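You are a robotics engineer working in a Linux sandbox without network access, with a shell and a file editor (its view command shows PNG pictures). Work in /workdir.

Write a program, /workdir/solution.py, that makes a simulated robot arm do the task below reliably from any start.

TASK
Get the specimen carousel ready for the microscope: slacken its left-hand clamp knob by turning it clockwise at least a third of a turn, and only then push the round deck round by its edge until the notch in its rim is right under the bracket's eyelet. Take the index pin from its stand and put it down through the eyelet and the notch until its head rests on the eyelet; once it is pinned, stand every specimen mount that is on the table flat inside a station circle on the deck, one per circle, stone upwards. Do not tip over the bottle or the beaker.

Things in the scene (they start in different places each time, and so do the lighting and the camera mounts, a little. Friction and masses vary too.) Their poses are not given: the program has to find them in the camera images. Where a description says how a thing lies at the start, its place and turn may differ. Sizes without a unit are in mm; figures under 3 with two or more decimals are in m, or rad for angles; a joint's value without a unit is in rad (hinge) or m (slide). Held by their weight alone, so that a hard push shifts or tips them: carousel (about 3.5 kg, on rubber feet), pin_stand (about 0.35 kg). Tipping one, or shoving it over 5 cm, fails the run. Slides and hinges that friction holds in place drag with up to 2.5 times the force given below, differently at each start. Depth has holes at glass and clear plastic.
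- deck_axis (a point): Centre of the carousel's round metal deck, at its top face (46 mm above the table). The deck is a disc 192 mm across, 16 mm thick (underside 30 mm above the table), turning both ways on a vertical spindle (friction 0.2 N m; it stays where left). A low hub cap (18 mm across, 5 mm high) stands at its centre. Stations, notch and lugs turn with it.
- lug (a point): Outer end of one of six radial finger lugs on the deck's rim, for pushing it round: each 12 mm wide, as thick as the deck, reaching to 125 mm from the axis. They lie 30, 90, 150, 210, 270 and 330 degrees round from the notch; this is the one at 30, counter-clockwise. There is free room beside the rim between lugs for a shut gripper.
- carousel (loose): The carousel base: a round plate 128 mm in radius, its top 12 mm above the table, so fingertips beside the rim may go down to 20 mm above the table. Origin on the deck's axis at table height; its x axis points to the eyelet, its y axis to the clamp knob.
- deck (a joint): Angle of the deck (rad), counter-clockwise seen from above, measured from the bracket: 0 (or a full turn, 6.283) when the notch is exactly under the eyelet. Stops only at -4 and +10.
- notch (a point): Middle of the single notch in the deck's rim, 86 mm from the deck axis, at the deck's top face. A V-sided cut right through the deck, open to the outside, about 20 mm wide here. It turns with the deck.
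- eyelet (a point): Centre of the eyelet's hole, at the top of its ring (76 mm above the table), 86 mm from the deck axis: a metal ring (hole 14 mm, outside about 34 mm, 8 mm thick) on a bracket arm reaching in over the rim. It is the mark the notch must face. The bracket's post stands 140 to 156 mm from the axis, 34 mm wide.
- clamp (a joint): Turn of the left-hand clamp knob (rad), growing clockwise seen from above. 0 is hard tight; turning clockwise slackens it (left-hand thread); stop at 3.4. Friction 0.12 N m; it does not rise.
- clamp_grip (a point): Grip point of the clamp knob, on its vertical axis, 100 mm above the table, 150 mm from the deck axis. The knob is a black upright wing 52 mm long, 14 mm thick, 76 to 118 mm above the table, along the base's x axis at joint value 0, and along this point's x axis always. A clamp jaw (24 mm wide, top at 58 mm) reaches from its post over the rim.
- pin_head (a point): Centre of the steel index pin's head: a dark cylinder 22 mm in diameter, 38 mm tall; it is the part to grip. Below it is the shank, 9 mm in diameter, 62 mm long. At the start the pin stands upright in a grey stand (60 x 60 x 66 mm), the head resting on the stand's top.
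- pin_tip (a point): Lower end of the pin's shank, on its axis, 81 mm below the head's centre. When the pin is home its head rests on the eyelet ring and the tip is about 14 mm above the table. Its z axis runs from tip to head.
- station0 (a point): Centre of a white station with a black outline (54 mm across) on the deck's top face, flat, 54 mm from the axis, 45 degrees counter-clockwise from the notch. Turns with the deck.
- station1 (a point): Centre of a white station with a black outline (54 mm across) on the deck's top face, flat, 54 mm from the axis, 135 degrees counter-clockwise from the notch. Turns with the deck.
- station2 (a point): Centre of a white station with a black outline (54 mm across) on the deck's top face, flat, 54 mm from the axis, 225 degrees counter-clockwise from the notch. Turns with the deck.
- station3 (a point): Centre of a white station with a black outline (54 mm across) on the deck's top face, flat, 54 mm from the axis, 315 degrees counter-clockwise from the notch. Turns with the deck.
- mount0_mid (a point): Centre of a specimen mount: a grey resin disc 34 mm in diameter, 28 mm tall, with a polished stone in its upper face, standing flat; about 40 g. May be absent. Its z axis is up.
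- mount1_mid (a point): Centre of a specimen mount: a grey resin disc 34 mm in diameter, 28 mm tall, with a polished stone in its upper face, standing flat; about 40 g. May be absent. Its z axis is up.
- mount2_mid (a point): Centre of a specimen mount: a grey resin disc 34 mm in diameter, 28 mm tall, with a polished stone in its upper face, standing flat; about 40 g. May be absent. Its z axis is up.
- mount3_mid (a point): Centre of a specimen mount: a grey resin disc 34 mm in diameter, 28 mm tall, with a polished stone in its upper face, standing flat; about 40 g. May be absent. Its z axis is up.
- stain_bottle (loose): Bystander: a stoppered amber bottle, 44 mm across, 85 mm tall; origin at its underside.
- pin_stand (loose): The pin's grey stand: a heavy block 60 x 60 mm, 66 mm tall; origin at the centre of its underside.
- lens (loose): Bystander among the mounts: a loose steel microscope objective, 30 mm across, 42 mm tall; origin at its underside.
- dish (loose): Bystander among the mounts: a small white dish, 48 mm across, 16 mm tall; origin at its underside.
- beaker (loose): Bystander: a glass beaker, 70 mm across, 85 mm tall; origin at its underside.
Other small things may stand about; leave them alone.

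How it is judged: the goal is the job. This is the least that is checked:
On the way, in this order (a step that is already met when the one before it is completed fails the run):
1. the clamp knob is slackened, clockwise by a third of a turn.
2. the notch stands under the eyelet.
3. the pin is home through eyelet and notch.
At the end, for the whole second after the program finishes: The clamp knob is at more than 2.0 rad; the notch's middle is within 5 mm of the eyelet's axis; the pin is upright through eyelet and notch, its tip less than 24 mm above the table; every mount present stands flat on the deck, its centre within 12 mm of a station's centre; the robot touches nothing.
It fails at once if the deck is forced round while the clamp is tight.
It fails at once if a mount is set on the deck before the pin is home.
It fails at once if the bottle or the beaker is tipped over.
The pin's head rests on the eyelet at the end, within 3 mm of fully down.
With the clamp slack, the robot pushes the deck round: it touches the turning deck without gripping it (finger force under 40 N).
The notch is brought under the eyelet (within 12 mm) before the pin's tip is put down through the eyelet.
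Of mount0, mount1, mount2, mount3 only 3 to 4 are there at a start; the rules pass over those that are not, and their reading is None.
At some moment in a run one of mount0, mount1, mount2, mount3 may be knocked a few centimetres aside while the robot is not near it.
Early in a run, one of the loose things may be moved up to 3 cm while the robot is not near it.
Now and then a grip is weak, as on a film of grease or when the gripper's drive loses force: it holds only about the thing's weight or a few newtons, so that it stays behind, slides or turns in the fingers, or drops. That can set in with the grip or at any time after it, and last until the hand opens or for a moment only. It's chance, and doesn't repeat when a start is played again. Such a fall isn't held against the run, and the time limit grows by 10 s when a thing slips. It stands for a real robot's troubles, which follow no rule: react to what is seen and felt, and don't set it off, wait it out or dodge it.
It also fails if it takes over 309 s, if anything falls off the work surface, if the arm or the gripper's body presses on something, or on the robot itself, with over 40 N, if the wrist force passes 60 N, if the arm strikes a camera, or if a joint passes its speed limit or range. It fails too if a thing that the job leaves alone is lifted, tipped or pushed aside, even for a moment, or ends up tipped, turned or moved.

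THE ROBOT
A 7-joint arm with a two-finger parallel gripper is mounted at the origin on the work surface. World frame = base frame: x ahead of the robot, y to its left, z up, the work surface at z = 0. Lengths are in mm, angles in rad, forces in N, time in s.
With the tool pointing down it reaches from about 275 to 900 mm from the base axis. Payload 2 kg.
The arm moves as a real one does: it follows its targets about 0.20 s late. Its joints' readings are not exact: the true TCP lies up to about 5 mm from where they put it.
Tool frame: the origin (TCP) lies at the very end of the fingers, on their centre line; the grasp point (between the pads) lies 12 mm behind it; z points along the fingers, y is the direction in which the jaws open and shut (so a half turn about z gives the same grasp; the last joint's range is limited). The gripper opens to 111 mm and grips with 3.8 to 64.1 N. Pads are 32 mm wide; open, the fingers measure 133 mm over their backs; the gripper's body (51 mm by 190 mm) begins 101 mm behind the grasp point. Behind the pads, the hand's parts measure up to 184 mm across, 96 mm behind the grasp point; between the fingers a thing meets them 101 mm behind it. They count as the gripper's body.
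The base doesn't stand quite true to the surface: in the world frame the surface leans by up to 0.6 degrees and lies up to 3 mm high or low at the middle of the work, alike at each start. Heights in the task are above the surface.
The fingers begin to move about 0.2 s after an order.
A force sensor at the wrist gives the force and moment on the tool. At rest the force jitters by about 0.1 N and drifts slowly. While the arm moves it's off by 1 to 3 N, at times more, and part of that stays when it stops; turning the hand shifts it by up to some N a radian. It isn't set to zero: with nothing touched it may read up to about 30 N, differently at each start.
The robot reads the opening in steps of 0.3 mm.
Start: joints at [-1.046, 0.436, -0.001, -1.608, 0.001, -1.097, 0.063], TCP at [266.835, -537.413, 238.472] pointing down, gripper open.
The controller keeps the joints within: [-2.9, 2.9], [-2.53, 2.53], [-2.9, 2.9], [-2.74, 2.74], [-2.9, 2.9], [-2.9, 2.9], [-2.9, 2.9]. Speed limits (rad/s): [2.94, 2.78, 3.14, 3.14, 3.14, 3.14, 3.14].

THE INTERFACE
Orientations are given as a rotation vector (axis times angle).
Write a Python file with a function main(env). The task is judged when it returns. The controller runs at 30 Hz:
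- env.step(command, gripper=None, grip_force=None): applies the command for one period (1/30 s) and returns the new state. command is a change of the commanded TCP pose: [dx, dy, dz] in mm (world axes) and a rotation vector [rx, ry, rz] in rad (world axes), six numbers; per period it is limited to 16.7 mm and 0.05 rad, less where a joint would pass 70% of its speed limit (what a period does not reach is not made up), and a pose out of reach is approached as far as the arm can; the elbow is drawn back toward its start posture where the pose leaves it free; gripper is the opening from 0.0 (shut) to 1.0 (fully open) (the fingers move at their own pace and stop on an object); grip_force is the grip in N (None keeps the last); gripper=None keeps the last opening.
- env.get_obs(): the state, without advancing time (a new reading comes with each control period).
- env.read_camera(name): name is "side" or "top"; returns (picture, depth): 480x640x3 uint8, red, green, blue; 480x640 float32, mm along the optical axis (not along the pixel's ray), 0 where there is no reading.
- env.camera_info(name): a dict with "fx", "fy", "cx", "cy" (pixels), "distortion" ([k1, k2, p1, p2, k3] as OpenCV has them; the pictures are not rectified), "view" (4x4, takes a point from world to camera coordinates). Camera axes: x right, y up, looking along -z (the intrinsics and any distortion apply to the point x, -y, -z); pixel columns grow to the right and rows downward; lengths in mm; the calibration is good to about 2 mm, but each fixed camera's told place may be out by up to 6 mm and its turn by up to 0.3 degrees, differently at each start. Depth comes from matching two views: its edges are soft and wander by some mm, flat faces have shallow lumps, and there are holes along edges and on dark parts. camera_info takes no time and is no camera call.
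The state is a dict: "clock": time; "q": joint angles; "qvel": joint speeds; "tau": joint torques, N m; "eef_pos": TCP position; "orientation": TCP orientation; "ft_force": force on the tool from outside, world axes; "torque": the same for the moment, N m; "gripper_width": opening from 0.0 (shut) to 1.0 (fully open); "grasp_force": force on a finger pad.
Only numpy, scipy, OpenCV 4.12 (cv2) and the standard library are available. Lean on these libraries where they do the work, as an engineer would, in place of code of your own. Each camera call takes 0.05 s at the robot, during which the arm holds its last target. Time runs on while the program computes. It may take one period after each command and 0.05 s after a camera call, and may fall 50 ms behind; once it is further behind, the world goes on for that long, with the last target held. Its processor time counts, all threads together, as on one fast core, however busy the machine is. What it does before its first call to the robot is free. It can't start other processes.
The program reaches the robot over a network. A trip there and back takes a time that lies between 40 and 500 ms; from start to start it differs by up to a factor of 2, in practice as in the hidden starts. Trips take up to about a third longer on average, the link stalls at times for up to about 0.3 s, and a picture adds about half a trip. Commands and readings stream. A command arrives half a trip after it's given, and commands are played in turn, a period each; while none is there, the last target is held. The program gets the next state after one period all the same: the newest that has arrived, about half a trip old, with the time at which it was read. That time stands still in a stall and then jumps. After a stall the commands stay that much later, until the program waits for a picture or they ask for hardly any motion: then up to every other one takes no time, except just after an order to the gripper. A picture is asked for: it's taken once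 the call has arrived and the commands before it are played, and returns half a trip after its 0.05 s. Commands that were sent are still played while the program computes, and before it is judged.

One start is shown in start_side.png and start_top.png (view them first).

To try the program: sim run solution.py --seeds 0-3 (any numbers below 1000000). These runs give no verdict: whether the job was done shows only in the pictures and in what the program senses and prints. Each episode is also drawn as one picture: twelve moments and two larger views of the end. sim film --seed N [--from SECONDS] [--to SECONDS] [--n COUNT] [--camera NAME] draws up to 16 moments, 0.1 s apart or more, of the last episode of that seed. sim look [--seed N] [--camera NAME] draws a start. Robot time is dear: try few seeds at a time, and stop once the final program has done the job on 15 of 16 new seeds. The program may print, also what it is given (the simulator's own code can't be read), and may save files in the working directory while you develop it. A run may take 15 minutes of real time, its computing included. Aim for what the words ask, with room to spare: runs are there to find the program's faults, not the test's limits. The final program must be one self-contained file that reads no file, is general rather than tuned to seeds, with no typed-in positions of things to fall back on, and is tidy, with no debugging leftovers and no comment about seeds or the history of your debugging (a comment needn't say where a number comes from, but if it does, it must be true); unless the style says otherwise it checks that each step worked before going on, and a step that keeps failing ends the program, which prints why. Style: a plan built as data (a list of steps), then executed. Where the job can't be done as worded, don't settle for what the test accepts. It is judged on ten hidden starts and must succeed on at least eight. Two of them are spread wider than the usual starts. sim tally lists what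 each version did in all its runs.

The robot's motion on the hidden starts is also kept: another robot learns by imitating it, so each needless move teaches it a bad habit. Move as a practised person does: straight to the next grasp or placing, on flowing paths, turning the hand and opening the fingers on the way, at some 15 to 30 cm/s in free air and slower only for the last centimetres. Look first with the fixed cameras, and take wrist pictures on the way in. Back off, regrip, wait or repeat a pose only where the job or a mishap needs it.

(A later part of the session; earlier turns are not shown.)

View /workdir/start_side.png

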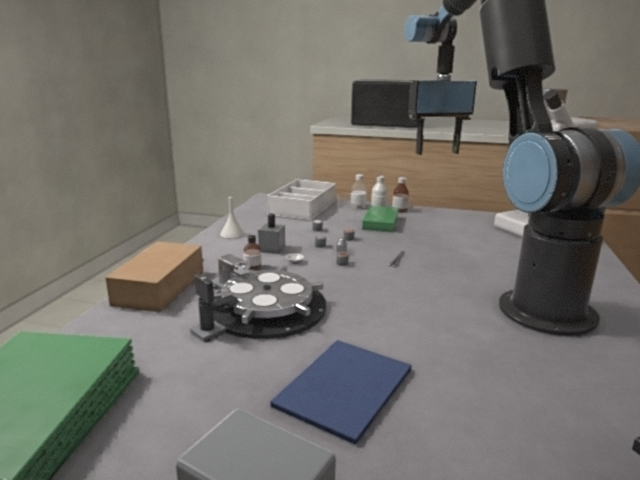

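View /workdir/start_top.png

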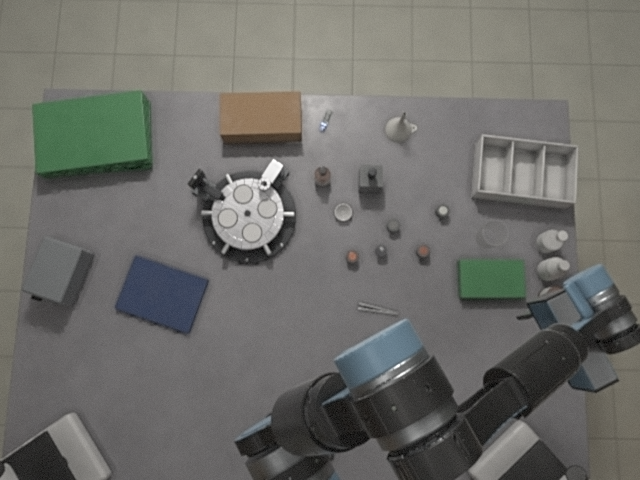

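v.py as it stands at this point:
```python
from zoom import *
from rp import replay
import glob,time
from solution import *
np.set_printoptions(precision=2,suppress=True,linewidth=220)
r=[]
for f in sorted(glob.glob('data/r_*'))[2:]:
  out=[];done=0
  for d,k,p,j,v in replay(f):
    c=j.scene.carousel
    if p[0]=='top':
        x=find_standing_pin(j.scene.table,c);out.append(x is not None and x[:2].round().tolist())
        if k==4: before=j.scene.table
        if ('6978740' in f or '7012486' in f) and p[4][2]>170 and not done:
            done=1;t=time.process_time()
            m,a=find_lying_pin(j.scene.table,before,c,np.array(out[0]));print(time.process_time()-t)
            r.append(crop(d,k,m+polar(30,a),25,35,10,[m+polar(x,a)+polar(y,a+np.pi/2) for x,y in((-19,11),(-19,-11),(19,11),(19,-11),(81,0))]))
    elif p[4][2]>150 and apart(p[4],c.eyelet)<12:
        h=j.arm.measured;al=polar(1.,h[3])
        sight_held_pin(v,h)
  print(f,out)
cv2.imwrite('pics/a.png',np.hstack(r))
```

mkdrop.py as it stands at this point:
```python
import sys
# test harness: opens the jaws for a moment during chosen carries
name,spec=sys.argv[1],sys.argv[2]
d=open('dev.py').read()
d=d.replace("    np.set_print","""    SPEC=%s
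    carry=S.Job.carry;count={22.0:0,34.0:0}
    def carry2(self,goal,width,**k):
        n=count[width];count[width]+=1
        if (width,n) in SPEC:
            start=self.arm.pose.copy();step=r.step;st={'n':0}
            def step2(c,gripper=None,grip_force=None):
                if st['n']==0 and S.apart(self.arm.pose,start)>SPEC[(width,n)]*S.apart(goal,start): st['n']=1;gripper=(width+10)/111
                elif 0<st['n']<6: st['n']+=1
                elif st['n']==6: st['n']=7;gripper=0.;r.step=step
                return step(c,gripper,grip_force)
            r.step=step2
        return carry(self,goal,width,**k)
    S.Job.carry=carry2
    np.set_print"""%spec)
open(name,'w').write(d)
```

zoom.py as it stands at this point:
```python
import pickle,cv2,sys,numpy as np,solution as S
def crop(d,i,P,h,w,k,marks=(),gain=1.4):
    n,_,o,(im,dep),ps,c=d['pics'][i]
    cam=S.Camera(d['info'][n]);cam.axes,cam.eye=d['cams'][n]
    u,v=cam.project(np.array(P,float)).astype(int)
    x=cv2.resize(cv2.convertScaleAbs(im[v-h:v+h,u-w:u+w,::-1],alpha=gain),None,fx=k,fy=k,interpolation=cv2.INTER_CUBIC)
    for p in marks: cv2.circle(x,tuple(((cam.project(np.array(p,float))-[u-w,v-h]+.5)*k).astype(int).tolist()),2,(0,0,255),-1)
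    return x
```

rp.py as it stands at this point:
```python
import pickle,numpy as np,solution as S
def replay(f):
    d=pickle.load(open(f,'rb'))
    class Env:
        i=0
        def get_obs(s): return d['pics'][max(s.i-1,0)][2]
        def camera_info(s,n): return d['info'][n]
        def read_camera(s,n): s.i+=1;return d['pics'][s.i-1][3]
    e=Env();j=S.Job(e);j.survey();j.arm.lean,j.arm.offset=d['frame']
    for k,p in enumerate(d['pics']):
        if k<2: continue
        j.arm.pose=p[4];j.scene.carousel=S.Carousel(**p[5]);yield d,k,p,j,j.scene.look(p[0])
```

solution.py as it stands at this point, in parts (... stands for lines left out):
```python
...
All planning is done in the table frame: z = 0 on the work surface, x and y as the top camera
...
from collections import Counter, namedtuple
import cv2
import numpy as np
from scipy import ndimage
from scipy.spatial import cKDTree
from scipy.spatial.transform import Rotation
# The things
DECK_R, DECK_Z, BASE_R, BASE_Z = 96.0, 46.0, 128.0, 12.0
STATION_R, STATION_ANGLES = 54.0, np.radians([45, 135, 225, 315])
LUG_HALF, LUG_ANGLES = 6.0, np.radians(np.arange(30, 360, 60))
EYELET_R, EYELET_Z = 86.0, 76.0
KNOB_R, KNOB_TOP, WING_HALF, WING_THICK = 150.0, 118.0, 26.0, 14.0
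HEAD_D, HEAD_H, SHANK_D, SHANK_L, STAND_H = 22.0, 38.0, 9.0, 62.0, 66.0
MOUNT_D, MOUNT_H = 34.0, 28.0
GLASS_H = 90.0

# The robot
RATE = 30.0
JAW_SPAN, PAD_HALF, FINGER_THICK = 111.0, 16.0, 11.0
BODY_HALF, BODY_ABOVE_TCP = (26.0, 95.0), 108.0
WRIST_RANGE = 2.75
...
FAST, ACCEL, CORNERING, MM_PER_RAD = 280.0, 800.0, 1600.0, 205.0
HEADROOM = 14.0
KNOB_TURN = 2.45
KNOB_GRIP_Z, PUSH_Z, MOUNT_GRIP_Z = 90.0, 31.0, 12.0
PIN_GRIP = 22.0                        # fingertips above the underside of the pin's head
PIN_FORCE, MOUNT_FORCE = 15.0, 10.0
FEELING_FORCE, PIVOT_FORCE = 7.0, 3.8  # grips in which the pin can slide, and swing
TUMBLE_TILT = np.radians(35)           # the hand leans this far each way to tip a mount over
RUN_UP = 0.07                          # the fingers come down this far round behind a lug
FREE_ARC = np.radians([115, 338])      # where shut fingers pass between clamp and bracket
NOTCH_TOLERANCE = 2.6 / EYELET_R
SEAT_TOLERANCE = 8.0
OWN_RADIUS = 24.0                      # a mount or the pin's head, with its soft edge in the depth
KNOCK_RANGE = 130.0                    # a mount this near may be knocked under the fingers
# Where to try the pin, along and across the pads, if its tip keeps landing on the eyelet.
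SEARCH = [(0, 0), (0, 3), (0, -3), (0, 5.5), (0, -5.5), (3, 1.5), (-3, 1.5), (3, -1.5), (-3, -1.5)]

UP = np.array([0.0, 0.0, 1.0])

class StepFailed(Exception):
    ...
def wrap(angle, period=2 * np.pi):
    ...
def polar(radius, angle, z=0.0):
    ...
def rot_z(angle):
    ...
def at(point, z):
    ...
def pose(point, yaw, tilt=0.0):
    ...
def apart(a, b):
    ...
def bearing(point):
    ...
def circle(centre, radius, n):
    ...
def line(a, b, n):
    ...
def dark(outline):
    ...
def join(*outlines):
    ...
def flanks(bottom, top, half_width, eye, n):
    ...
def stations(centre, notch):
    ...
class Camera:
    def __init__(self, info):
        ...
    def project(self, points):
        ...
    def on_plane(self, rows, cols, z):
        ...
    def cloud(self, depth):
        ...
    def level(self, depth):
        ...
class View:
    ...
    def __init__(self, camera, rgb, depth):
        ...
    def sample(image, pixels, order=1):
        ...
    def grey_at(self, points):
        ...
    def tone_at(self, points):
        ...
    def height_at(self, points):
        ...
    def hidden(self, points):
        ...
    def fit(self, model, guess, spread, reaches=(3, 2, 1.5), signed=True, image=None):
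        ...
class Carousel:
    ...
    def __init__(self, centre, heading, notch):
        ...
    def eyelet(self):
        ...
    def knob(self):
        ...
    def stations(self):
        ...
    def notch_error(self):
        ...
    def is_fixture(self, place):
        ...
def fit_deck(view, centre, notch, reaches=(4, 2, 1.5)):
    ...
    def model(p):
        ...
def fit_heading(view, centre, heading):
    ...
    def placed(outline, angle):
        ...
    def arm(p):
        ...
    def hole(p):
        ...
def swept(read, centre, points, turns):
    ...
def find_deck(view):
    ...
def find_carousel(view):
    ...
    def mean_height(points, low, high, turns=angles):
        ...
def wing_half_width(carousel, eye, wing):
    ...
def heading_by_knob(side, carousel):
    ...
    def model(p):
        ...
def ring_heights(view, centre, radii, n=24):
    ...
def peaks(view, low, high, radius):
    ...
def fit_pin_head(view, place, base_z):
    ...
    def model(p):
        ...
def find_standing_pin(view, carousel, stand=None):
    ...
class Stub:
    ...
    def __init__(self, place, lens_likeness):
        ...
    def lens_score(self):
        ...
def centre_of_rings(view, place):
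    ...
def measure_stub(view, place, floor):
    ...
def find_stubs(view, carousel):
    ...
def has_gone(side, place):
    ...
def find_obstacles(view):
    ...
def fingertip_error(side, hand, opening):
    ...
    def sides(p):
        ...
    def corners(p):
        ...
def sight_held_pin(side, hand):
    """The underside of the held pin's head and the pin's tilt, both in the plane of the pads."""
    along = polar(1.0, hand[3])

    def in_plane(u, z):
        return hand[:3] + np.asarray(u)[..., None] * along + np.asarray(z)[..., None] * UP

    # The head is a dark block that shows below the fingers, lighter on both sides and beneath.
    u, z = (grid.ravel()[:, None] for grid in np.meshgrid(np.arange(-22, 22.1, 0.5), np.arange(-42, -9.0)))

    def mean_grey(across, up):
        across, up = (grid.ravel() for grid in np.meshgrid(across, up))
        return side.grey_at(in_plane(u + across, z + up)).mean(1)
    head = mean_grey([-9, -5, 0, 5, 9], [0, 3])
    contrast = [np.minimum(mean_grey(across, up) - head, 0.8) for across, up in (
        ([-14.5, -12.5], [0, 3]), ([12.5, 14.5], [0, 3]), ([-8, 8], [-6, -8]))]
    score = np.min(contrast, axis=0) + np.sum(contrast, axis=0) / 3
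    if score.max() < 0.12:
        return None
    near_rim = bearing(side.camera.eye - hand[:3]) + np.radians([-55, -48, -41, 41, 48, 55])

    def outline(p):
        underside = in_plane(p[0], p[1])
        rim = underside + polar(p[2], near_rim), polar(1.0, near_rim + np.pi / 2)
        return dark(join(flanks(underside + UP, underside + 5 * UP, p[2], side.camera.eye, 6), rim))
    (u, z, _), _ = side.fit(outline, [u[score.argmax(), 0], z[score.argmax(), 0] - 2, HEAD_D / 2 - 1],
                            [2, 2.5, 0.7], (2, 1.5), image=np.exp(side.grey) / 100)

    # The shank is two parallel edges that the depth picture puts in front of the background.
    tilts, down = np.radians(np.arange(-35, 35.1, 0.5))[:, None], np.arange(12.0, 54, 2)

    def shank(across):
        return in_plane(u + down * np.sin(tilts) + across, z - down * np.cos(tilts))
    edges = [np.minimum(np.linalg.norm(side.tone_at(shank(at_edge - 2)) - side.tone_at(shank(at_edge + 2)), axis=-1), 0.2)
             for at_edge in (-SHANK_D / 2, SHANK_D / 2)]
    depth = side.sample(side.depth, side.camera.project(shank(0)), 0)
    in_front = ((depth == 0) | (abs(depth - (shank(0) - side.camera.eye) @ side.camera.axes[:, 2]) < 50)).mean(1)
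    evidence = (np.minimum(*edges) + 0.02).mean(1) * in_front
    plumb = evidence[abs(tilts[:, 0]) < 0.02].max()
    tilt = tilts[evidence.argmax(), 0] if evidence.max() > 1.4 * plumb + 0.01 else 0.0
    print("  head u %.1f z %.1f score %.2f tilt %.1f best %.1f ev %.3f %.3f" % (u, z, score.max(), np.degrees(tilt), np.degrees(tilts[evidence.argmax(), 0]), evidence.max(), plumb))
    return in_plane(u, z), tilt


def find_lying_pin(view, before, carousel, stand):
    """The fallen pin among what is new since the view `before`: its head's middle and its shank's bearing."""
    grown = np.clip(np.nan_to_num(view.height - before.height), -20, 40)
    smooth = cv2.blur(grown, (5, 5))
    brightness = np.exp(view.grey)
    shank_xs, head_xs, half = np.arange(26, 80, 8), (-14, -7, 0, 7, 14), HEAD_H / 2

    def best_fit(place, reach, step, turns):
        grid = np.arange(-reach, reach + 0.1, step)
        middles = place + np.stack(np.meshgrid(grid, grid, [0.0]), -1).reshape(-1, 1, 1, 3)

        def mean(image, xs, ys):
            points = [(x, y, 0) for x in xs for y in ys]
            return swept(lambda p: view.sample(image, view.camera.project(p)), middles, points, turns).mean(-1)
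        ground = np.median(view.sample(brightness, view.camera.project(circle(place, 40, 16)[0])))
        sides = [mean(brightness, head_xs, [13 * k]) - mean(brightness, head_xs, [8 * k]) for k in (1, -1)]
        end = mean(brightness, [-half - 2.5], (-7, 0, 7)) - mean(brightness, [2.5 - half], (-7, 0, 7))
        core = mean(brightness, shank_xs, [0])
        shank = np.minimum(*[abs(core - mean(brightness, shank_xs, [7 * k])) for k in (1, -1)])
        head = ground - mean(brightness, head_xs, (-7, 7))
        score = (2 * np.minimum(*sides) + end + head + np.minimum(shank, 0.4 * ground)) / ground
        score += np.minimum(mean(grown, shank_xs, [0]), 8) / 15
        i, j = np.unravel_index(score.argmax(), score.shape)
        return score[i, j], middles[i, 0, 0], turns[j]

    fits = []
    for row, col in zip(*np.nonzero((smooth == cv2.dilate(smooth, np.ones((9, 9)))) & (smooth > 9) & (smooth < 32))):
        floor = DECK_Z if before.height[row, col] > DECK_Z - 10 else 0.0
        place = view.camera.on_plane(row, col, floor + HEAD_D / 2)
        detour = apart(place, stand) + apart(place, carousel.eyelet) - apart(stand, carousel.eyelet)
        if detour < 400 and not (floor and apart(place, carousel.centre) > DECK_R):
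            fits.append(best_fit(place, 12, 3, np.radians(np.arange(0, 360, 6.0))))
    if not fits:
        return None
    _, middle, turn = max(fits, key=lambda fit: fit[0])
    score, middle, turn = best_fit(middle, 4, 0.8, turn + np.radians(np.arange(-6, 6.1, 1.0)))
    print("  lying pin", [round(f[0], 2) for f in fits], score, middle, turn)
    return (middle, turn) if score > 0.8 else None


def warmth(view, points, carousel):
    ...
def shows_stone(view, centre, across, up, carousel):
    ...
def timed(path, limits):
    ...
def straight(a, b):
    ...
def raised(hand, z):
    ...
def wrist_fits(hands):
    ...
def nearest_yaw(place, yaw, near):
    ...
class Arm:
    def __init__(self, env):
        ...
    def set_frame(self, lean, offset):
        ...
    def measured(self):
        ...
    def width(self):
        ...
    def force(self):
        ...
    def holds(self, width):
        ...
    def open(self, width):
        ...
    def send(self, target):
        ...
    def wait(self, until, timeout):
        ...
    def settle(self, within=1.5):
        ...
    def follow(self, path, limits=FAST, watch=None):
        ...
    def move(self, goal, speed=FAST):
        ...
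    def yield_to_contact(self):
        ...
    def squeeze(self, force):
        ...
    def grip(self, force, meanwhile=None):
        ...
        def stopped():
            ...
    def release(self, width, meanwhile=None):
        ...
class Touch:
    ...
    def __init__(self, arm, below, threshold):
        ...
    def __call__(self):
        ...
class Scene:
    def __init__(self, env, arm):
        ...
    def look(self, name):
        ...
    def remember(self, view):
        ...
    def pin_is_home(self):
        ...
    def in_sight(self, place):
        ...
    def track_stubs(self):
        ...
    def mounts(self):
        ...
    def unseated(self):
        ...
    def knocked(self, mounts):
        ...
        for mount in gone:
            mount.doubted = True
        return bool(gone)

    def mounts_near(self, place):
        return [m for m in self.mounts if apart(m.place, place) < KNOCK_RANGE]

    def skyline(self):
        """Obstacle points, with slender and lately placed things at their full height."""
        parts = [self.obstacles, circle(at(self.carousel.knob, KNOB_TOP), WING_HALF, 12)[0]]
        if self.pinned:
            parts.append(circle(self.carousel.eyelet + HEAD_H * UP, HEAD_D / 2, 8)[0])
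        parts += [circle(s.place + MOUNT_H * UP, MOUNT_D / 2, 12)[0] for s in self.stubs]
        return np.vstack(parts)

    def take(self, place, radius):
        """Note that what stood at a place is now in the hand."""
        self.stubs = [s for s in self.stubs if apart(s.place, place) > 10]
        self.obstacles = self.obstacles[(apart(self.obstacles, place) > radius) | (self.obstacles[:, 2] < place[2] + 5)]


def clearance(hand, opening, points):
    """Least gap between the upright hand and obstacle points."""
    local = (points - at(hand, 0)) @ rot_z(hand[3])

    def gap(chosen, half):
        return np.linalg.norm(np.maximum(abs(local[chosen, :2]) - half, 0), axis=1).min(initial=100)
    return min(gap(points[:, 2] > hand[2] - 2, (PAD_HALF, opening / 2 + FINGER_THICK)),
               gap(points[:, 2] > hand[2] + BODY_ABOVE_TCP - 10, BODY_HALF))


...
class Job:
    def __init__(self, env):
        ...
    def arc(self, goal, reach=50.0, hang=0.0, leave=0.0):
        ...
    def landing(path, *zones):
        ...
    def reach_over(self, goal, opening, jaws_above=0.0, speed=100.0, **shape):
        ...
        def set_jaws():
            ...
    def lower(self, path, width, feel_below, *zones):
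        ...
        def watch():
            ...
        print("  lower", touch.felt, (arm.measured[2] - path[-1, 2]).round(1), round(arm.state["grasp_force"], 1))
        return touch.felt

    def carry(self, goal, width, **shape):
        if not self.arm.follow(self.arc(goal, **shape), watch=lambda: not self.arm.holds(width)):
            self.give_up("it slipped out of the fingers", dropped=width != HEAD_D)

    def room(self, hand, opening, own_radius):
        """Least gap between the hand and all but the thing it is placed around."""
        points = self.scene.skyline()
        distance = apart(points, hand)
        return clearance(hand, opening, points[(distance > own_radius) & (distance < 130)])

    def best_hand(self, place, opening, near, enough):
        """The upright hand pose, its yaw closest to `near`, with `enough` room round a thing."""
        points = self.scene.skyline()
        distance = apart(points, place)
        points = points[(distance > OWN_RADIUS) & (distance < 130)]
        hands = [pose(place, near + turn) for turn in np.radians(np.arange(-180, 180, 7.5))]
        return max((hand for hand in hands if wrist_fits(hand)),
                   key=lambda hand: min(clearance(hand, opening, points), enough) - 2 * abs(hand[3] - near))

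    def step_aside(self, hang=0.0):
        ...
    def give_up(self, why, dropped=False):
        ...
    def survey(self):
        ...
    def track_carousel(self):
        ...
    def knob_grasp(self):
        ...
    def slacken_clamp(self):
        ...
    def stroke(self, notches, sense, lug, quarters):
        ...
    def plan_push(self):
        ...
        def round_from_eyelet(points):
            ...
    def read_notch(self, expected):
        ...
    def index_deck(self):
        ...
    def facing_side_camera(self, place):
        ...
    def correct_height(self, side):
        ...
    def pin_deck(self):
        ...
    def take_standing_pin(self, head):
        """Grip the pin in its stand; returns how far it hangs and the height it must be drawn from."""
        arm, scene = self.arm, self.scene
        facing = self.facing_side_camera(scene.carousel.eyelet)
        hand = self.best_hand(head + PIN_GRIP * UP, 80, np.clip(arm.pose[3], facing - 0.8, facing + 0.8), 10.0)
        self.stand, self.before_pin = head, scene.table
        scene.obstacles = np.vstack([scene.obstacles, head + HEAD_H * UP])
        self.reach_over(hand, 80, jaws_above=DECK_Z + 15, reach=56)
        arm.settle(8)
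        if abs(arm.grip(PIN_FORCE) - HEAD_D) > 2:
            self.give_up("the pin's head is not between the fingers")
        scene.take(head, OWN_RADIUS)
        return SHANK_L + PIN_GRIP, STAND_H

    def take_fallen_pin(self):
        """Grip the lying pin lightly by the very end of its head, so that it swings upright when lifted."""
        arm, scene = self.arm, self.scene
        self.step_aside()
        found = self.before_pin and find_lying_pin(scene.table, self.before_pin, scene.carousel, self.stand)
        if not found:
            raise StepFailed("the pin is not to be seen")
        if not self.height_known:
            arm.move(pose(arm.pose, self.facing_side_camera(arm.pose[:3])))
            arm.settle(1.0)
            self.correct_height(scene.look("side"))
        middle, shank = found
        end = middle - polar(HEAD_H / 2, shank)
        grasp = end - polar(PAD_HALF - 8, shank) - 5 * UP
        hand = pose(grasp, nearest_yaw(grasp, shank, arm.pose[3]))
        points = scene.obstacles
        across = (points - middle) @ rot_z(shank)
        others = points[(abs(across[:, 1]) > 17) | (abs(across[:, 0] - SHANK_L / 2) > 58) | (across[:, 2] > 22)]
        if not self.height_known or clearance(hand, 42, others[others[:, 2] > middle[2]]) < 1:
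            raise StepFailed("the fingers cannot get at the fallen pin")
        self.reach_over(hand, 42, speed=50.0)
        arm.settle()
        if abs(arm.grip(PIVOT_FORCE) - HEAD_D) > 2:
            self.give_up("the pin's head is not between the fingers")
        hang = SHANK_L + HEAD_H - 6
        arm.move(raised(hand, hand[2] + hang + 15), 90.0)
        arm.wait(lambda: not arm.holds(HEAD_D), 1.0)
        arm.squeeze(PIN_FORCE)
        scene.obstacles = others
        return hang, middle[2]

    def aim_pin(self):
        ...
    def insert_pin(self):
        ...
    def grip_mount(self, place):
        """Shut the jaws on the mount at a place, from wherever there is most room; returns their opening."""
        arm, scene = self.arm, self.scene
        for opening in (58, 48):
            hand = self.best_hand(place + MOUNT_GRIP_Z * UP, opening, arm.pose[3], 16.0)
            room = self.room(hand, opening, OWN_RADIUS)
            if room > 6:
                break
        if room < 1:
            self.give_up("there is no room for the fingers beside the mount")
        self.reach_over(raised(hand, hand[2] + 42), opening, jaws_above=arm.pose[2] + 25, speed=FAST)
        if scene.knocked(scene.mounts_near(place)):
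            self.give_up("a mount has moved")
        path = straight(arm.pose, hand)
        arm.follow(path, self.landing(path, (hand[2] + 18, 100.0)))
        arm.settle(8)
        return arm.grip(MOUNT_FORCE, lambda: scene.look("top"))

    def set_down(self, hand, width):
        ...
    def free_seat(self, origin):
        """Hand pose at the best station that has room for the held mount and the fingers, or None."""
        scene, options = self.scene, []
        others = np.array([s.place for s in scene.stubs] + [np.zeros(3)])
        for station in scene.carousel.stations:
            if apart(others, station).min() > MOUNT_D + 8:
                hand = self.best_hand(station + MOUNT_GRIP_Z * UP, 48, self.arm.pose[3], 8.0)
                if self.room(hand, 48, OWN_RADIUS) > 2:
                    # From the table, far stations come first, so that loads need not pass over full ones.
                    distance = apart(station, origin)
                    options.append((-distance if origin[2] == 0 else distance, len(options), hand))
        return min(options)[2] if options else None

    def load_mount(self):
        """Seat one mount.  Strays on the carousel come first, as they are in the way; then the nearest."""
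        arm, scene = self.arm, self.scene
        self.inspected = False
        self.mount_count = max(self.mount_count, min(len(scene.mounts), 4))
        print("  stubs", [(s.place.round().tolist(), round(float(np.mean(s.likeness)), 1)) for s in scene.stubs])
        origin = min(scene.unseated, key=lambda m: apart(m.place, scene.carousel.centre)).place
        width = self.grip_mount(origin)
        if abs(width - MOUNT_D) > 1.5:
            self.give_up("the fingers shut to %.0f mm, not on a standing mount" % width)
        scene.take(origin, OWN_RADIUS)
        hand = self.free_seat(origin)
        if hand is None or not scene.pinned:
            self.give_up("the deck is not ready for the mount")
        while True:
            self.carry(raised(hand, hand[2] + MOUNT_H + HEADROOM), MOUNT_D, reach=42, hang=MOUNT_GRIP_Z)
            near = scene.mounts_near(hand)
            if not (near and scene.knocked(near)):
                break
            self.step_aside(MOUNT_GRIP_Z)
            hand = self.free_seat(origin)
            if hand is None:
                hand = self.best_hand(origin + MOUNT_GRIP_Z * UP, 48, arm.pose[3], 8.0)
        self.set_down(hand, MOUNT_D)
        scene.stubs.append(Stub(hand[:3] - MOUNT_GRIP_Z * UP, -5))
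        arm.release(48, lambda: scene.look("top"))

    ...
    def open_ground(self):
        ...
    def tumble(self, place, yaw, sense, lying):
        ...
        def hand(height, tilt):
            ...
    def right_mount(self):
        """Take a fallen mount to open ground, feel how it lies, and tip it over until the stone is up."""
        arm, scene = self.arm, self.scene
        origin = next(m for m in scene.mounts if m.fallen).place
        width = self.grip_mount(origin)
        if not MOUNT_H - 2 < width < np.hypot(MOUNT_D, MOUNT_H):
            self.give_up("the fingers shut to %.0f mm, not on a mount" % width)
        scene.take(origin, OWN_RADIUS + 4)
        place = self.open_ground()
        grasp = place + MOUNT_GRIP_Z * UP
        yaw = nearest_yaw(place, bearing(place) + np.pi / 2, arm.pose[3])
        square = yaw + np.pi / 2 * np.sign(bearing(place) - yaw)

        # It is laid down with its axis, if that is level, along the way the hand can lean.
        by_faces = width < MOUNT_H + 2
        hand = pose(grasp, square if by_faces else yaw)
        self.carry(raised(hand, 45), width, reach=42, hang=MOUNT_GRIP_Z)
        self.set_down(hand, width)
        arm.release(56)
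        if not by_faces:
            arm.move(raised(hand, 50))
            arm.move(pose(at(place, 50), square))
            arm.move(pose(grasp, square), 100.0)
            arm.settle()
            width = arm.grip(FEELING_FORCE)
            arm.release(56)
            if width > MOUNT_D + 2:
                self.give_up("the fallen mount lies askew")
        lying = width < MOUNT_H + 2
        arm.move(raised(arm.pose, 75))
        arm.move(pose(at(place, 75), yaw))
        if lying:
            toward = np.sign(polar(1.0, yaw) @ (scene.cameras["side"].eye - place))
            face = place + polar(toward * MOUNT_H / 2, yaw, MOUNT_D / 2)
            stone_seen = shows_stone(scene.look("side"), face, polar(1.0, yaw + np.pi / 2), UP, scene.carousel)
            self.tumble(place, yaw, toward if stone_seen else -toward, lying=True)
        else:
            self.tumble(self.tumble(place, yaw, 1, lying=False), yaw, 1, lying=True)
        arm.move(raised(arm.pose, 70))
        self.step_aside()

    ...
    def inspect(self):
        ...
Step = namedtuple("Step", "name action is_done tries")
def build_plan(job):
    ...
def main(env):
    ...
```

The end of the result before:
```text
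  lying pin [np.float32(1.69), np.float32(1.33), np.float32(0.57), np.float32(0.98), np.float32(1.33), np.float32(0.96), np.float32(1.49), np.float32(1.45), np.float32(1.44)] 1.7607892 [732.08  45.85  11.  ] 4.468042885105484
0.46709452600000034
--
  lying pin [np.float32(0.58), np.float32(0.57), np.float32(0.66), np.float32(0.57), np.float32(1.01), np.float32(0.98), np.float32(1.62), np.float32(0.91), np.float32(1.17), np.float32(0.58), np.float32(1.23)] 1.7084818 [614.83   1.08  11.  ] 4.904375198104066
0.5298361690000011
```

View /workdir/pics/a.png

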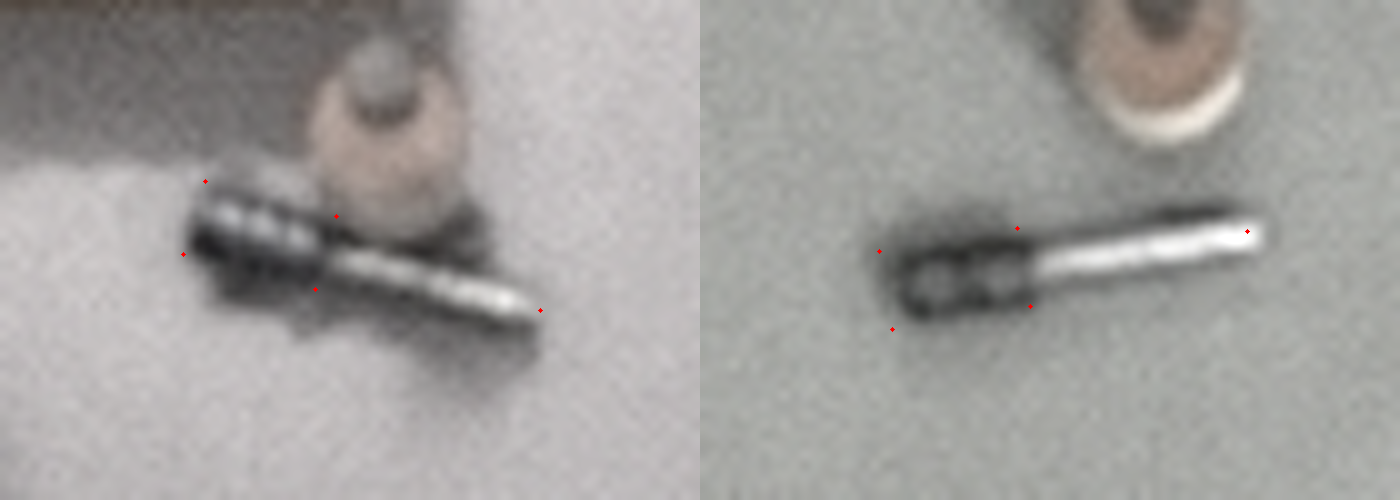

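```bash
cd /workdir; python3 - <<'E'
s=open('solution.py').read()
def rep(a,b):
    global s
    assert a in s,a
    s=s.replace(a,b)
rep('''        end = mean(brightness, [-half - 2.5], (-7, 0, 7)) - mean(brightness, [2.5 - half], (-7, 0, 7))
''','''        end = (mean(brightness, [-half - 2], (-6, 0, 6)) - mean(brightness, [2 - half], (-6, 0, 6))
               + 0.5 * abs(mean(brightness, [half + 2], [0]) - mean(brightness, [half - 2], [0]))
               + 0.5 * abs(mean(brightness, [half + SHANK_L + 2], [0]) - mean(brightness, [half + SHANK_L - 2], [0])))
''')
rep('''    smooth = cv2.blur(grown, (5, 5))
''','''    smooth = cv2.blur(grown, (5, 5)) * (cv2.blur(before.grey - view.grey, (7, 7)) > 0.15)
''')
open('solution.py','w').write(s)
E
python3 v.py | grep -A1 lying; cp pics/a.png pics/c.png; sim run drop2.py --seeds 8 | grep -v "^ *[~^]"; python3 mkdrop.py drop1.py '{(34.0,0):.15,(34.0,3):.35}'; sim run drop1.py --seeds 6 | grep -v "^ *[~^]"
```

View /workdir/pics/c.png

```text
  lying pin [np.float32(1.7)] 1.7728012 [732.88  48.25  11.  ] 4.468042885105484
0.06120484400000059
--
  lying pin [np.float32(1.78), np.float32(0.58)] 1.870081 [615.63  -2.92  11.  ] 4.904375198104066
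0.12057972999999933
seed 8: ran (66.34 s, 0.65 s of it while the program computed)
  peaks (forces smoothed over 0.04 s; joint_speed as a share of its limit): {'wrist_N': 29.14, 'joint_speed': 0.52}
  printed:
      0.6 s  survey the table: done
      calib [2.86 5.24] 0.11 2.4226149684017595
      9.1 s  slacken the clamp: done
      push 89.29013135128002 (1, np.float64(4.71238898038469), np.int64(-7))
      notch top -0.39 0.4107142857142857 [0.24 0.07 0.  ]
     14.1 s  push the notch under the eyelet: done
     22.7 s  pin the deck: it slipped out of the fingers
      lying pin [np.float32(1.95), np.float32(0.62)] 2.0913513 [614.35  -0.29  11.  ] 4.904375198104066
      finger -1.5 half 14.6 higher -0.8 q 0.79 1.00
      head u -20.6 z -15.6 score 0.75 tilt -34.5 best -34.5 ev 0.101 0.011
      head u -13.2 z -39.5 score 0.85 tilt -4.5 best -4.5 ev 0.170 0.101
      lower True 6.1 7.0
      pin stop (0, 0) [ 0.4  0.1  0.1 -0.   0. ]
     37.4 s  pin the deck: done
      stubs [([554.0, -177.0, 0.0], -2.7), ([467.0, -5.0, 0.0], -5.5), ([450.0, -215.0, 0.0], -2.1), ([350.0, -414.0, 0.0], 3.5)]
      lower True 5.8 10.0
     44.2 s  load a mount: done
      stubs [([554.0, -176.0, 0.0], -2.8), ([450.0, -215.0, 0.0], -2.1), ([351.0, -414.0, 0.0], 3.4), ([529.0, 274.0, 46.0], -5.0)]
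     46.5 s  load a mount: there is no room for the fingers beside the mount
      stubs [([554.0, -177.0, 0.0], -2.8), ([450.0, -215.0, 0.0], -2.1), ([350.0, -414.0, 0.0], 3.4), ([529.0, 274.0, 46.0], -5.0)]
      lower True 4.9 10.0
     54.5 s  load a mount: done
      stubs [([450.0, -215.0, 0.0], -2.1), ([350.0, -415.0, 0.0], 3.3), ([529.0, 274.0, 46.0], -5.0), ([471.0, 224.0, 46.0], -5.0)]
      lower True 6.4 10.0
     62.8 s  load a mount: done
      seats [np.float64(2.3), np.float64(0.6), np.float64(1.2)]
     64.8 s  withdraw and inspect: done
    The carousel is ready, with 3 mounts.
    data/r_217650214.pkl
seed 8 drawn, picture: /workdir/pics/film_23_8.png
1 run
seed 6: ran (36.33 s, 0.51 s of it while the program computed)
  peaks (forces smoothed over 0.04 s; joint_speed as a share of its limit): {'wrist_N': 18.42, 'joint_speed': 0.48}
  printed:
      0.5 s  survey the table: done
      calib [ 4.32 -0.84] 0.07 2.4238193373107246
      9.6 s  slacken the clamp: done
      push 60.22667109363875 (1, np.float64(3.6651914291880923), np.int64(-5))
      notch top -0.24 0.6160714285714286 [ 0.2  -0.03  0.  ]
     13.5 s  push the notch under the eyelet: done
      finger 0.6 half 14.1 higher -3.3 q 1.00 1.00
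      head u -2.6 z -18.5 score 1.06 tilt 0.0 best -0.5 ev 0.192 0.192
      lower True 5.1 7.0
      pin stop (0, 0) [ 0.4  0.  -0.9  0.   0. ]
     23.3 s  pin the deck: done
      stubs [([602.0, -3.0, 0.0], -2.8), ([534.0, -42.0, 0.0], -2.0), ([511.0, -201.0, 0.0], 3.1), ([477.0, -193.0, 0.0], -6.4), ([444.0, -144.0, 0.0], -5.5)]
      stone -0.055 0.04
     29.9 s  load a mount: it slipped out of the fingers
      stone -0.051 0.02
     30.6 s  stand a fallen mount up: there is no room for the fingers beside the mount
      stone -0.052 0.03
     31.5 s  stand a fallen mount up: there is no room for the fingers beside the mount
    Traceback (most recent call last):
      File "/workdir/drop1.py", line 34, in main
        try: S.main(r)
      File "/workdir/solution.py", line 1451, in main
        step.action()
      File "/workdir/solution.py", line 1384, in right_mount
        self.carry(raised(hand, 45), width, reach=42, hang=MOUNT_GRIP_Z)
      File "/workdir/drop1.py", line 22, in carry2
        n=count[width];count[width]+=1
    KeyError: 33.60550458715596
    
    data/r_217729378.pkl
seed 6 drawn, picture: /workdir/pics/film_24_6.png
1 run
```

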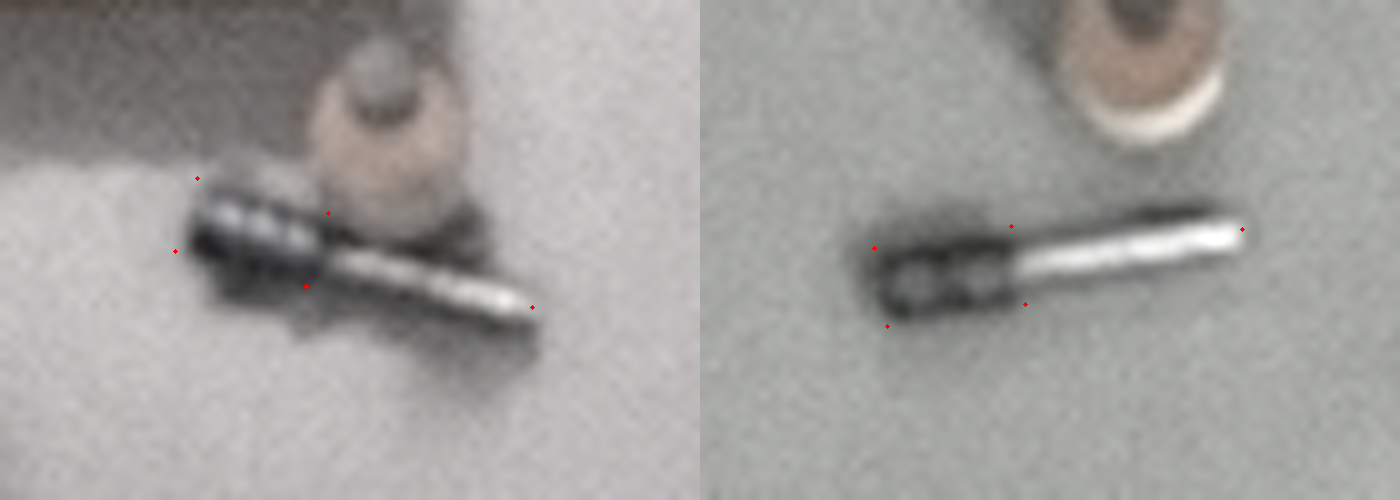

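```bash
cd /workdir; sim film --seed 8 --from 25 --to 37.5 --n 12 --camera side; cat > v.py <<'E'
from zoom import *
from rp import replay
from solution import *
ims=[]
for f,P in (('data/r_217650214.pkl',(554,-176)),('data/r_217729378.pkl',(659,-100))):
  r=[]
  for d,k,p,j,v in replay(f):
    if p[0]=='top' and (k>=len(d['pics'])-6 if P[0]>600 else 8<k<15):
        o=j.scene.skyline();o=o[apart(o,P)<90];im=np.zeros((270,270,3),np.uint8)
        for q in o[np.argsort(o[:,2])]: cv2.circle(im,(int(135-(q[1]-P[1])*1.5),int(135-(q[0]-P[0])*1.5)),2,(255,0,0) if q[2]<=16 else (0,255,0) if q[2]<40 else (0,0,255),-1)
        cv2.circle(im,(135,135),36,(255,255,255));r.append(im)
  ims.append(np.hstack((r+[r[0]*0]*6)[:5]))
cv2.imwrite('pics/a.png',np.vstack(ims))
E
python3 v.py
```

View /workdir/pics/a.png

View /workdir/pics/film_23_8.png

```text
picture: /workdir/pics/part_2_8.png
```

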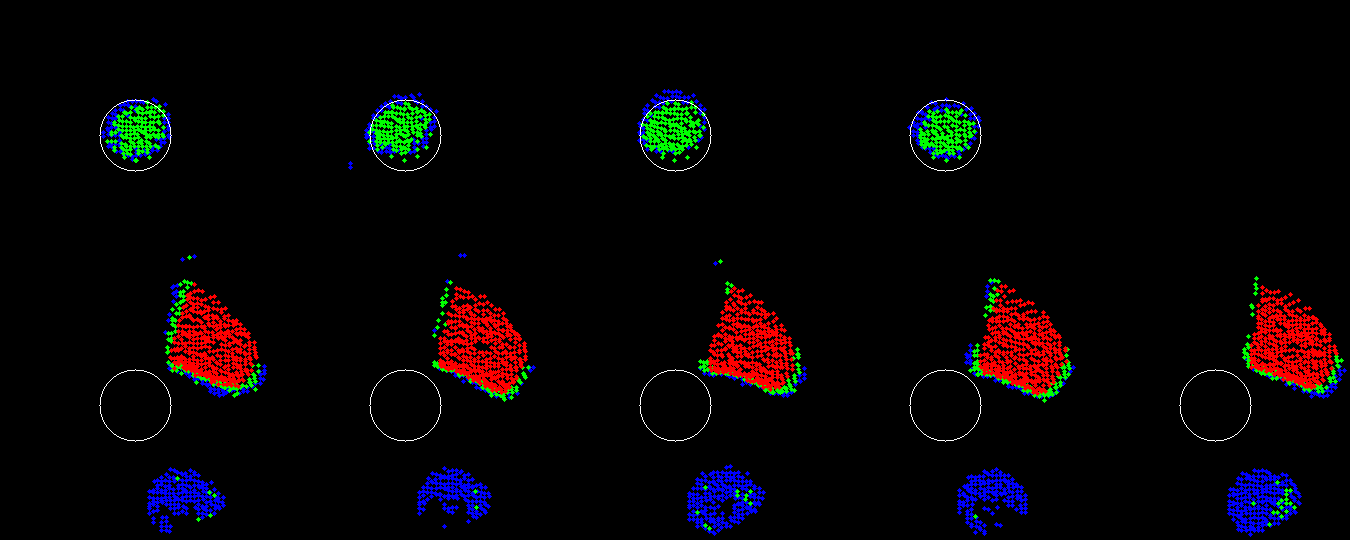

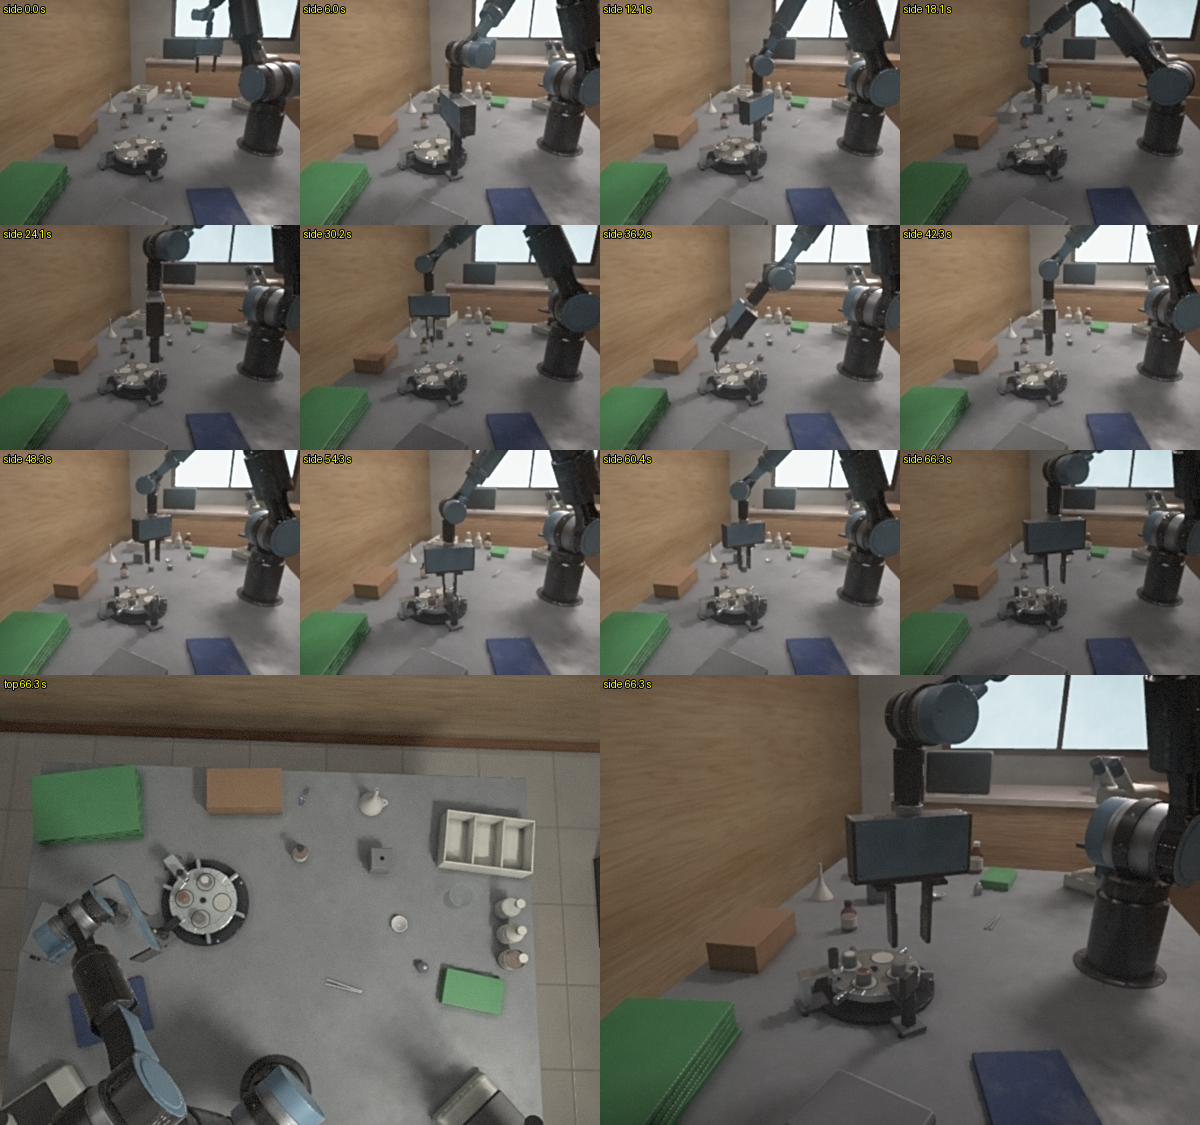

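```bash
cd /workdir; python3 - <<'E'
s=open('solution.py').read()
def cut(a,b,new=''):
    global s
    i=s.index(a);j=s.index(b,i) if b else len(s);s=s[:i]+new+s[j:]
def rep(a,b):
    global s
    assert a in s,a
    s=s.replace(a,b)
cut("    def skyline(self):","def clearance(",'''    def outside(self, place, height):
        """Which obstacle points are no part of a small thing, its soft edge in the depth included."""
        points = self.obstacles
        part = (apart(points, place) < SOFT_RADIUS) & (points[:, 2] < place[2] + height + 12)
        return ~(part & (points[:, 2] > place[2] + 5))

    def skyline(self):
        """Obstacle points, with true outlines for the small things whose shape is known."""
        keep = np.ones(len(self.obstacles), bool)
        parts = [circle(at(self.carousel.knob, KNOB_TOP), WING_HALF, 12)[0]]
        if self.pinned:
            parts.append(circle(self.carousel.eyelet + HEAD_H * UP, HEAD_D / 2, 8)[0])
        mounts = self.mounts
        for stub in self.stubs:
            if stub in mounts:
                keep &= self.outside(stub.place, MOUNT_H)
            height, radius = (MOUNT_H, MOUNT_D / 2) if stub in mounts and not stub.fallen else (LENS_H, 21.0)
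            parts.append(circle(stub.place + height * UP, radius, 16)[0])
        return np.vstack([self.obstacles[keep], *parts])

    def take(self, place, height):
        """Note that what stood at a place is now in the hand."""
        self.stubs = [s for s in self.stubs if apart(s.place, place) > 10]
        self.obstacles = self.obstacles[self.outside(place, height)]


''')
rep("MOUNT_D, MOUNT_H = 34.0, 28.0","MOUNT_D, MOUNT_H, LENS_H = 34.0, 28.0, 42.0")
rep("OWN_RADIUS = 24.0                      # a mount or the pin's head, with its soft edge in the depth","OWN_RADIUS, SOFT_RADIUS = 24.0, 32.0   # what belongs to a gripped thing: in truth, and in the depth")
rep("scene.take(head, OWN_RADIUS)","scene.take(head + 8 * UP, HEAD_H)");rep("scene.take(origin, OWN_RADIUS + 4)","scene.take(origin, MOUNT_D)");rep("scene.take(origin, OWN_RADIUS)","scene.take(origin, MOUNT_H)")
rep("points[:, 2] > hand[2] - 2,","points[:, 2] > hand[2] + 2,")
rep("def room(self, hand, opening, own_radius):","def room(self, hand, opening):");rep("(distance > own_radius)","(distance > OWN_RADIUS)")
s=s.replace(", OWN_RADIUS)\n            if room",")\n            if room").replace("self.room(hand, 48, OWN_RADIUS)","self.room(hand, 48)")
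rep("np.arange(-22, 22.1, 0.5), np.arange(-42, -9.0)","np.arange(-28, 28.1, 0.7), np.arange(-46, -7.0)")
rep("np.arange(-35, 35.1, 0.5)","np.arange(-52, 52.1, 0.5)")
rep('''        hand = pose(grasp, nearest_yaw(grasp, shank, arm.pose[3]))
''','''        # The pin will not hang quite plumb.  With the shank behind the hand, the wrist makes up
        # for that by leaning toward the base, where it has reach to spare.
        hand = pose(grasp, nearest_yaw(grasp, shank, bearing(grasp) + wrap(shank + np.pi - bearing(grasp))))
''')
rep("polar(PAD_HALF - 8, shank)","polar(PAD_HALF - 7, shank)")
open('solution.py','w').write(s)
E
sed -i 's/n=count\[width\];count\[width\]+=1/n=count.get(width,99);count[width]=n+1/' mkdrop.py; python3 mkdrop.py drop1.py '{(34.0,0):.15,(34.0,3):.35}'; sim run drop1.py --seeds 6-7 | grep -v "^ *[~^]"
```

```text
seed 6: stopped at 174.75 s: the program stopped with an error, or used up its computing time (174.75 s, 1.19 s of it while the program computed)
  peaks (forces smoothed over 0.04 s; joint_speed as a share of its limit): {'wrist_N': 29.99, 'joint_speed': 0.69}
  printed:
    Traceback (most recent call last):
      File "/workdir/drop1.py", line 38, in main
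        pickle.dump(dict(log=r.log,pics=r.pics,info=info,cams={n:(c.axes,c.eye) for n,c in j.scene.cameras.items()},frame=(j.arm.lean,j.arm.offset)),open(tag,'wb'))
    OSError: [Errno 27] File too large
      0.5 s  survey the table: done
      calib [ 4.2 -0.6] 0.07 2.428745294030021
      9.7 s  slacken the clamp: done
      push 60.247294511886416 (1, np.float64(3.6651914291880923), np.int64(-5))
      notch top -0.27 0.5982142857142857 [ 0.15 -0.04  0.  ]
     13.7 s  push the notch under the eyelet: done
      finger 0.7 half 14.0 higher -3.2 q 1.00 1.00
      head u -2.1 z -18.6 score 1.08 tilt 0.0 best 0.5 ev 0.192 0.192
      lower True 5.1 7.0
      pin stop (0, 0) [ 0.3  0.1 -0.9  0.   0. ]
     23.4 s  pin the deck: done
      stubs [([602.0, -3.0, 0.0], -2.9), ([533.0, -42.0, 0.0], -2.6), ([511.0, -202.0, 0.0], 2.8), ([477.0, -193.0, 0.0], -7.2), ([444.0, -144.0, 0.0], -5.4)]
      stone -0.049 0.16
     29.8 s  load a mount: it slipped out of the fingers
      lower True 3.1 10.0
      stone -0.053 0.14
     50.2 s  stand a fallen mount up: the fallen mount is not between the fingers
      lower True 3.9 10.0
      stone -0.022 0.15
      lower False 0.7 10.0
      stone -0.016 0.54
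     69.2 s  stand a fallen mount up: done
      stubs [([534.0, -42.0, 0.0], -2.3), ([511.0, -201.0, 0.0], 2.6), ([477.0, -193.0, 0.0], -6.5), ([444.0, -144.0, 0.0], -5.3), ([378.0, -45.0, 0.0], -2.7)]
      lower True 5.8 10.0
     75.9 s  load a mount: done
      stubs [([511.0, -201.0, 0.0], 2.7), ([477.0, -193.0, 0.0], -6.6), ([444.0, -144.0, 0.0], -5.4), ([377.0, -45.0, 0.0], -2.4), ([558.0, 223.0, 46.0], -5.0)]
      lower True 5.8 10.0
     82.7 s  load a mount: done
      stubs [([510.0, -201.0, 0.0], 2.7), ([477.0, -193.0, 0.0], -6.6), ([444.0, -144.0, 0.0], -5.5), ([558.0, 222.0, 46.0], -3.7), ([581.0, 150.0, 46.0], -5.0)]
      stone -0.043 0.09
     89.6 s  load a mount: it slipped out of the fingers
      lower True 3.4 9.9
      stone -0.051 0.15
    103.9 s  stand a fallen mount up: the fallen mount lies askew
      lower True 4.0 10.0
      lower False 0.6 10.0
      lower False 0.4 10.0
      stone -0.042 0.25
    135.2 s  stand a fallen mount up: done
      lower True 3.7 10.0
      stone 0.321 -0.15
      lower False 0.4 10.0
      stone 0.303 0.11
    157.8 s  stand a fallen mount up: done
      stubs [([511.0, -202.0, 0.0], 2.7), ([477.0, -193.0, 0.0], -6.6), ([376.0, -46.0, 0.0], -6.4), ([581.0, 151.0, 46.0], -2.0), ([558.0, 221.0, 46.0], -3.0)]
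      lower True 5.1 10.0
    164.7 s  load a mount: done
      stubs [([511.0, -201.0, 0.0], 2.7), ([477.0, -193.0, 0.0], -6.6), ([580.0, 151.0, 46.0], -1.9), ([558.0, 221.0, 46.0], -3.0), ([485.0, 201.0, 46.0], -5.0)]
      lower True 4.5 10.0
    172.2 s  load a mount: done
      seats [np.float64(1.2), np.float64(2.1), np.float64(1.0), np.float64(1.6)]
    174.7 s  withdraw and inspect: done
    The carousel is ready, with 4 mounts.
    data/r_218132041.pkl
seed 7: stopped at 135.31 s: the program stopped with an error, or used up its computing time (135.31 s, 0.89 s of it while the program computed)
  peaks (forces smoothed over 0.04 s; joint_speed as a share of its limit): {'wrist_N': 29.34, 'joint_speed': 0.64}
  printed:
    Traceback (most recent call last):
      File "/workdir/drop1.py", line 38, in main
        pickle.dump(dict(log=r.log,pics=r.pics,info=info,cams={n:(c.axes,c.eye) for n,c in j.scene.cameras.items()},frame=(j.arm.lean,j.arm.offset)),open(tag,'wb'))
    OSError: [Errno 27] File too large
      0.3 s  survey the table: done
      calib [0.38 1.58] 0.06 2.4223365919502493
      8.9 s  slacken the clamp: done
      push -131.11519773064023 (-1, np.float64(2.6179938779914944), np.int64(-3))
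      notch top 0.74 0.7232142857142857 [-0.04 -0.2   0.  ]
     14.6 s  push the notch under the eyelet: done
      finger 1.1 half 13.9 higher -4.3 q 1.00 1.00
      head u 1.6 z -15.9 score 1.60 tilt 0.0 best -2.5 ev 0.220 0.220
      lower True 5.8 7.0
      pin stop (0, 0) [ 0.3  0.  -0.2  0.   0. ]
     23.5 s  pin the deck: done
      stubs [([525.0, -28.0, 0.0], 3.7), ([455.0, -23.0, 0.0], -6.1), ([431.0, -243.0, 0.0], -6.1), ([422.0, -409.0, 0.0], -2.4), ([398.0, -179.0, 0.0], -2.5)]
      stone 0.294 0.08
      stone -0.0 0.53
     29.3 s  load a mount: it slipped out of the fingers
      stubs [([525.0, -28.0, 0.0], 3.8), ([454.0, -23.0, 0.0], -5.3), ([431.0, -243.0, 0.0], -6.1), ([398.0, -179.0, 0.0], -2.6), ([373.0, -434.0, 0.0], -2.6)]
      stone 0.299 0.08
     35.5 s  load a mount: it slipped out of the fingers
      stubs [([525.0, -28.0, 0.0], 3.7), ([453.0, -22.0, 0.0], -6.2), ([431.0, -243.0, 0.0], -6.0), ([398.0, -179.0, 0.0], -2.7), ([373.0, -434.0, 0.0], -2.4)]
      lower True 5.4 10.0
     41.6 s  load a mount: done
      stubs [([527.0, -30.0, 0.0], 3.8), ([431.0, -243.0, 0.0], -5.9), ([398.0, -179.0, 0.0], -2.7), ([373.0, -434.0, 0.0], -2.6), ([564.0, 202.0, 46.0], -5.0)]
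      stone -0.038 0.2
     49.2 s  load a mount: it slipped out of the fingers
      lower True 8.0 10.0
      stone -0.033 0.01
      stone -0.037 0.25
     69.4 s  stand a fallen mount up: the fallen mount is not between the fingers
      lower True 7.5 10.5
      stone -0.035 0.01
      stone -0.035 0.05
     90.0 s  stand a fallen mount up: the fallen mount is not between the fingers
      lower True 4.3 9.9
      stone -0.017 -0.01
      lower True 2.9 10.6
      stone 0.009 0.19
    108.8 s  stand a fallen mount up: done
      stubs [([525.0, -28.0, 0.0], 3.7), ([431.0, -243.0, 0.0], -5.9), ([373.0, -434.0, 0.0], -2.6), ([343.0, -277.0, 0.0], -3.0), ([564.0, 202.0, 46.0], -6.4)]
      lower True 5.1 10.0
    116.8 s  load a mount: done
      stubs [([525.0, -28.0, 0.0], 3.7), ([373.0, -434.0, 0.0], -2.4), ([343.0, -277.0, 0.0], -3.3), ([564.0, 202.0, 46.0], -6.4), ([489.0, 211.0, 46.0], -5.0)]
      lower True 4.7 10.0
    124.6 s  load a mount: done
      stubs [([525.0, -27.0, 0.0], 3.8), ([373.0, -434.0, 0.0], -2.5), ([564.0, 202.0, 46.0], -6.4), ([487.0, 209.0, 46.0], -5.5), ([555.0, 126.0, 46.0], -5.0)]
      lower True 3.9 10.0
    133.5 s  load a mount: done
      seats [np.float64(0.4), np.float64(1.8), np.float64(2.4), np.float64(2.0)]
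    135.2 s  withdraw and inspect: done
    The carousel is ready, with 4 mounts.
    data/r_218066493.pkl
seed 6 drawn, picture: /workdir/pics/film_26_6.png
seed 7 drawn, picture: /workdir/pics/film_26_7.png
2 run
```

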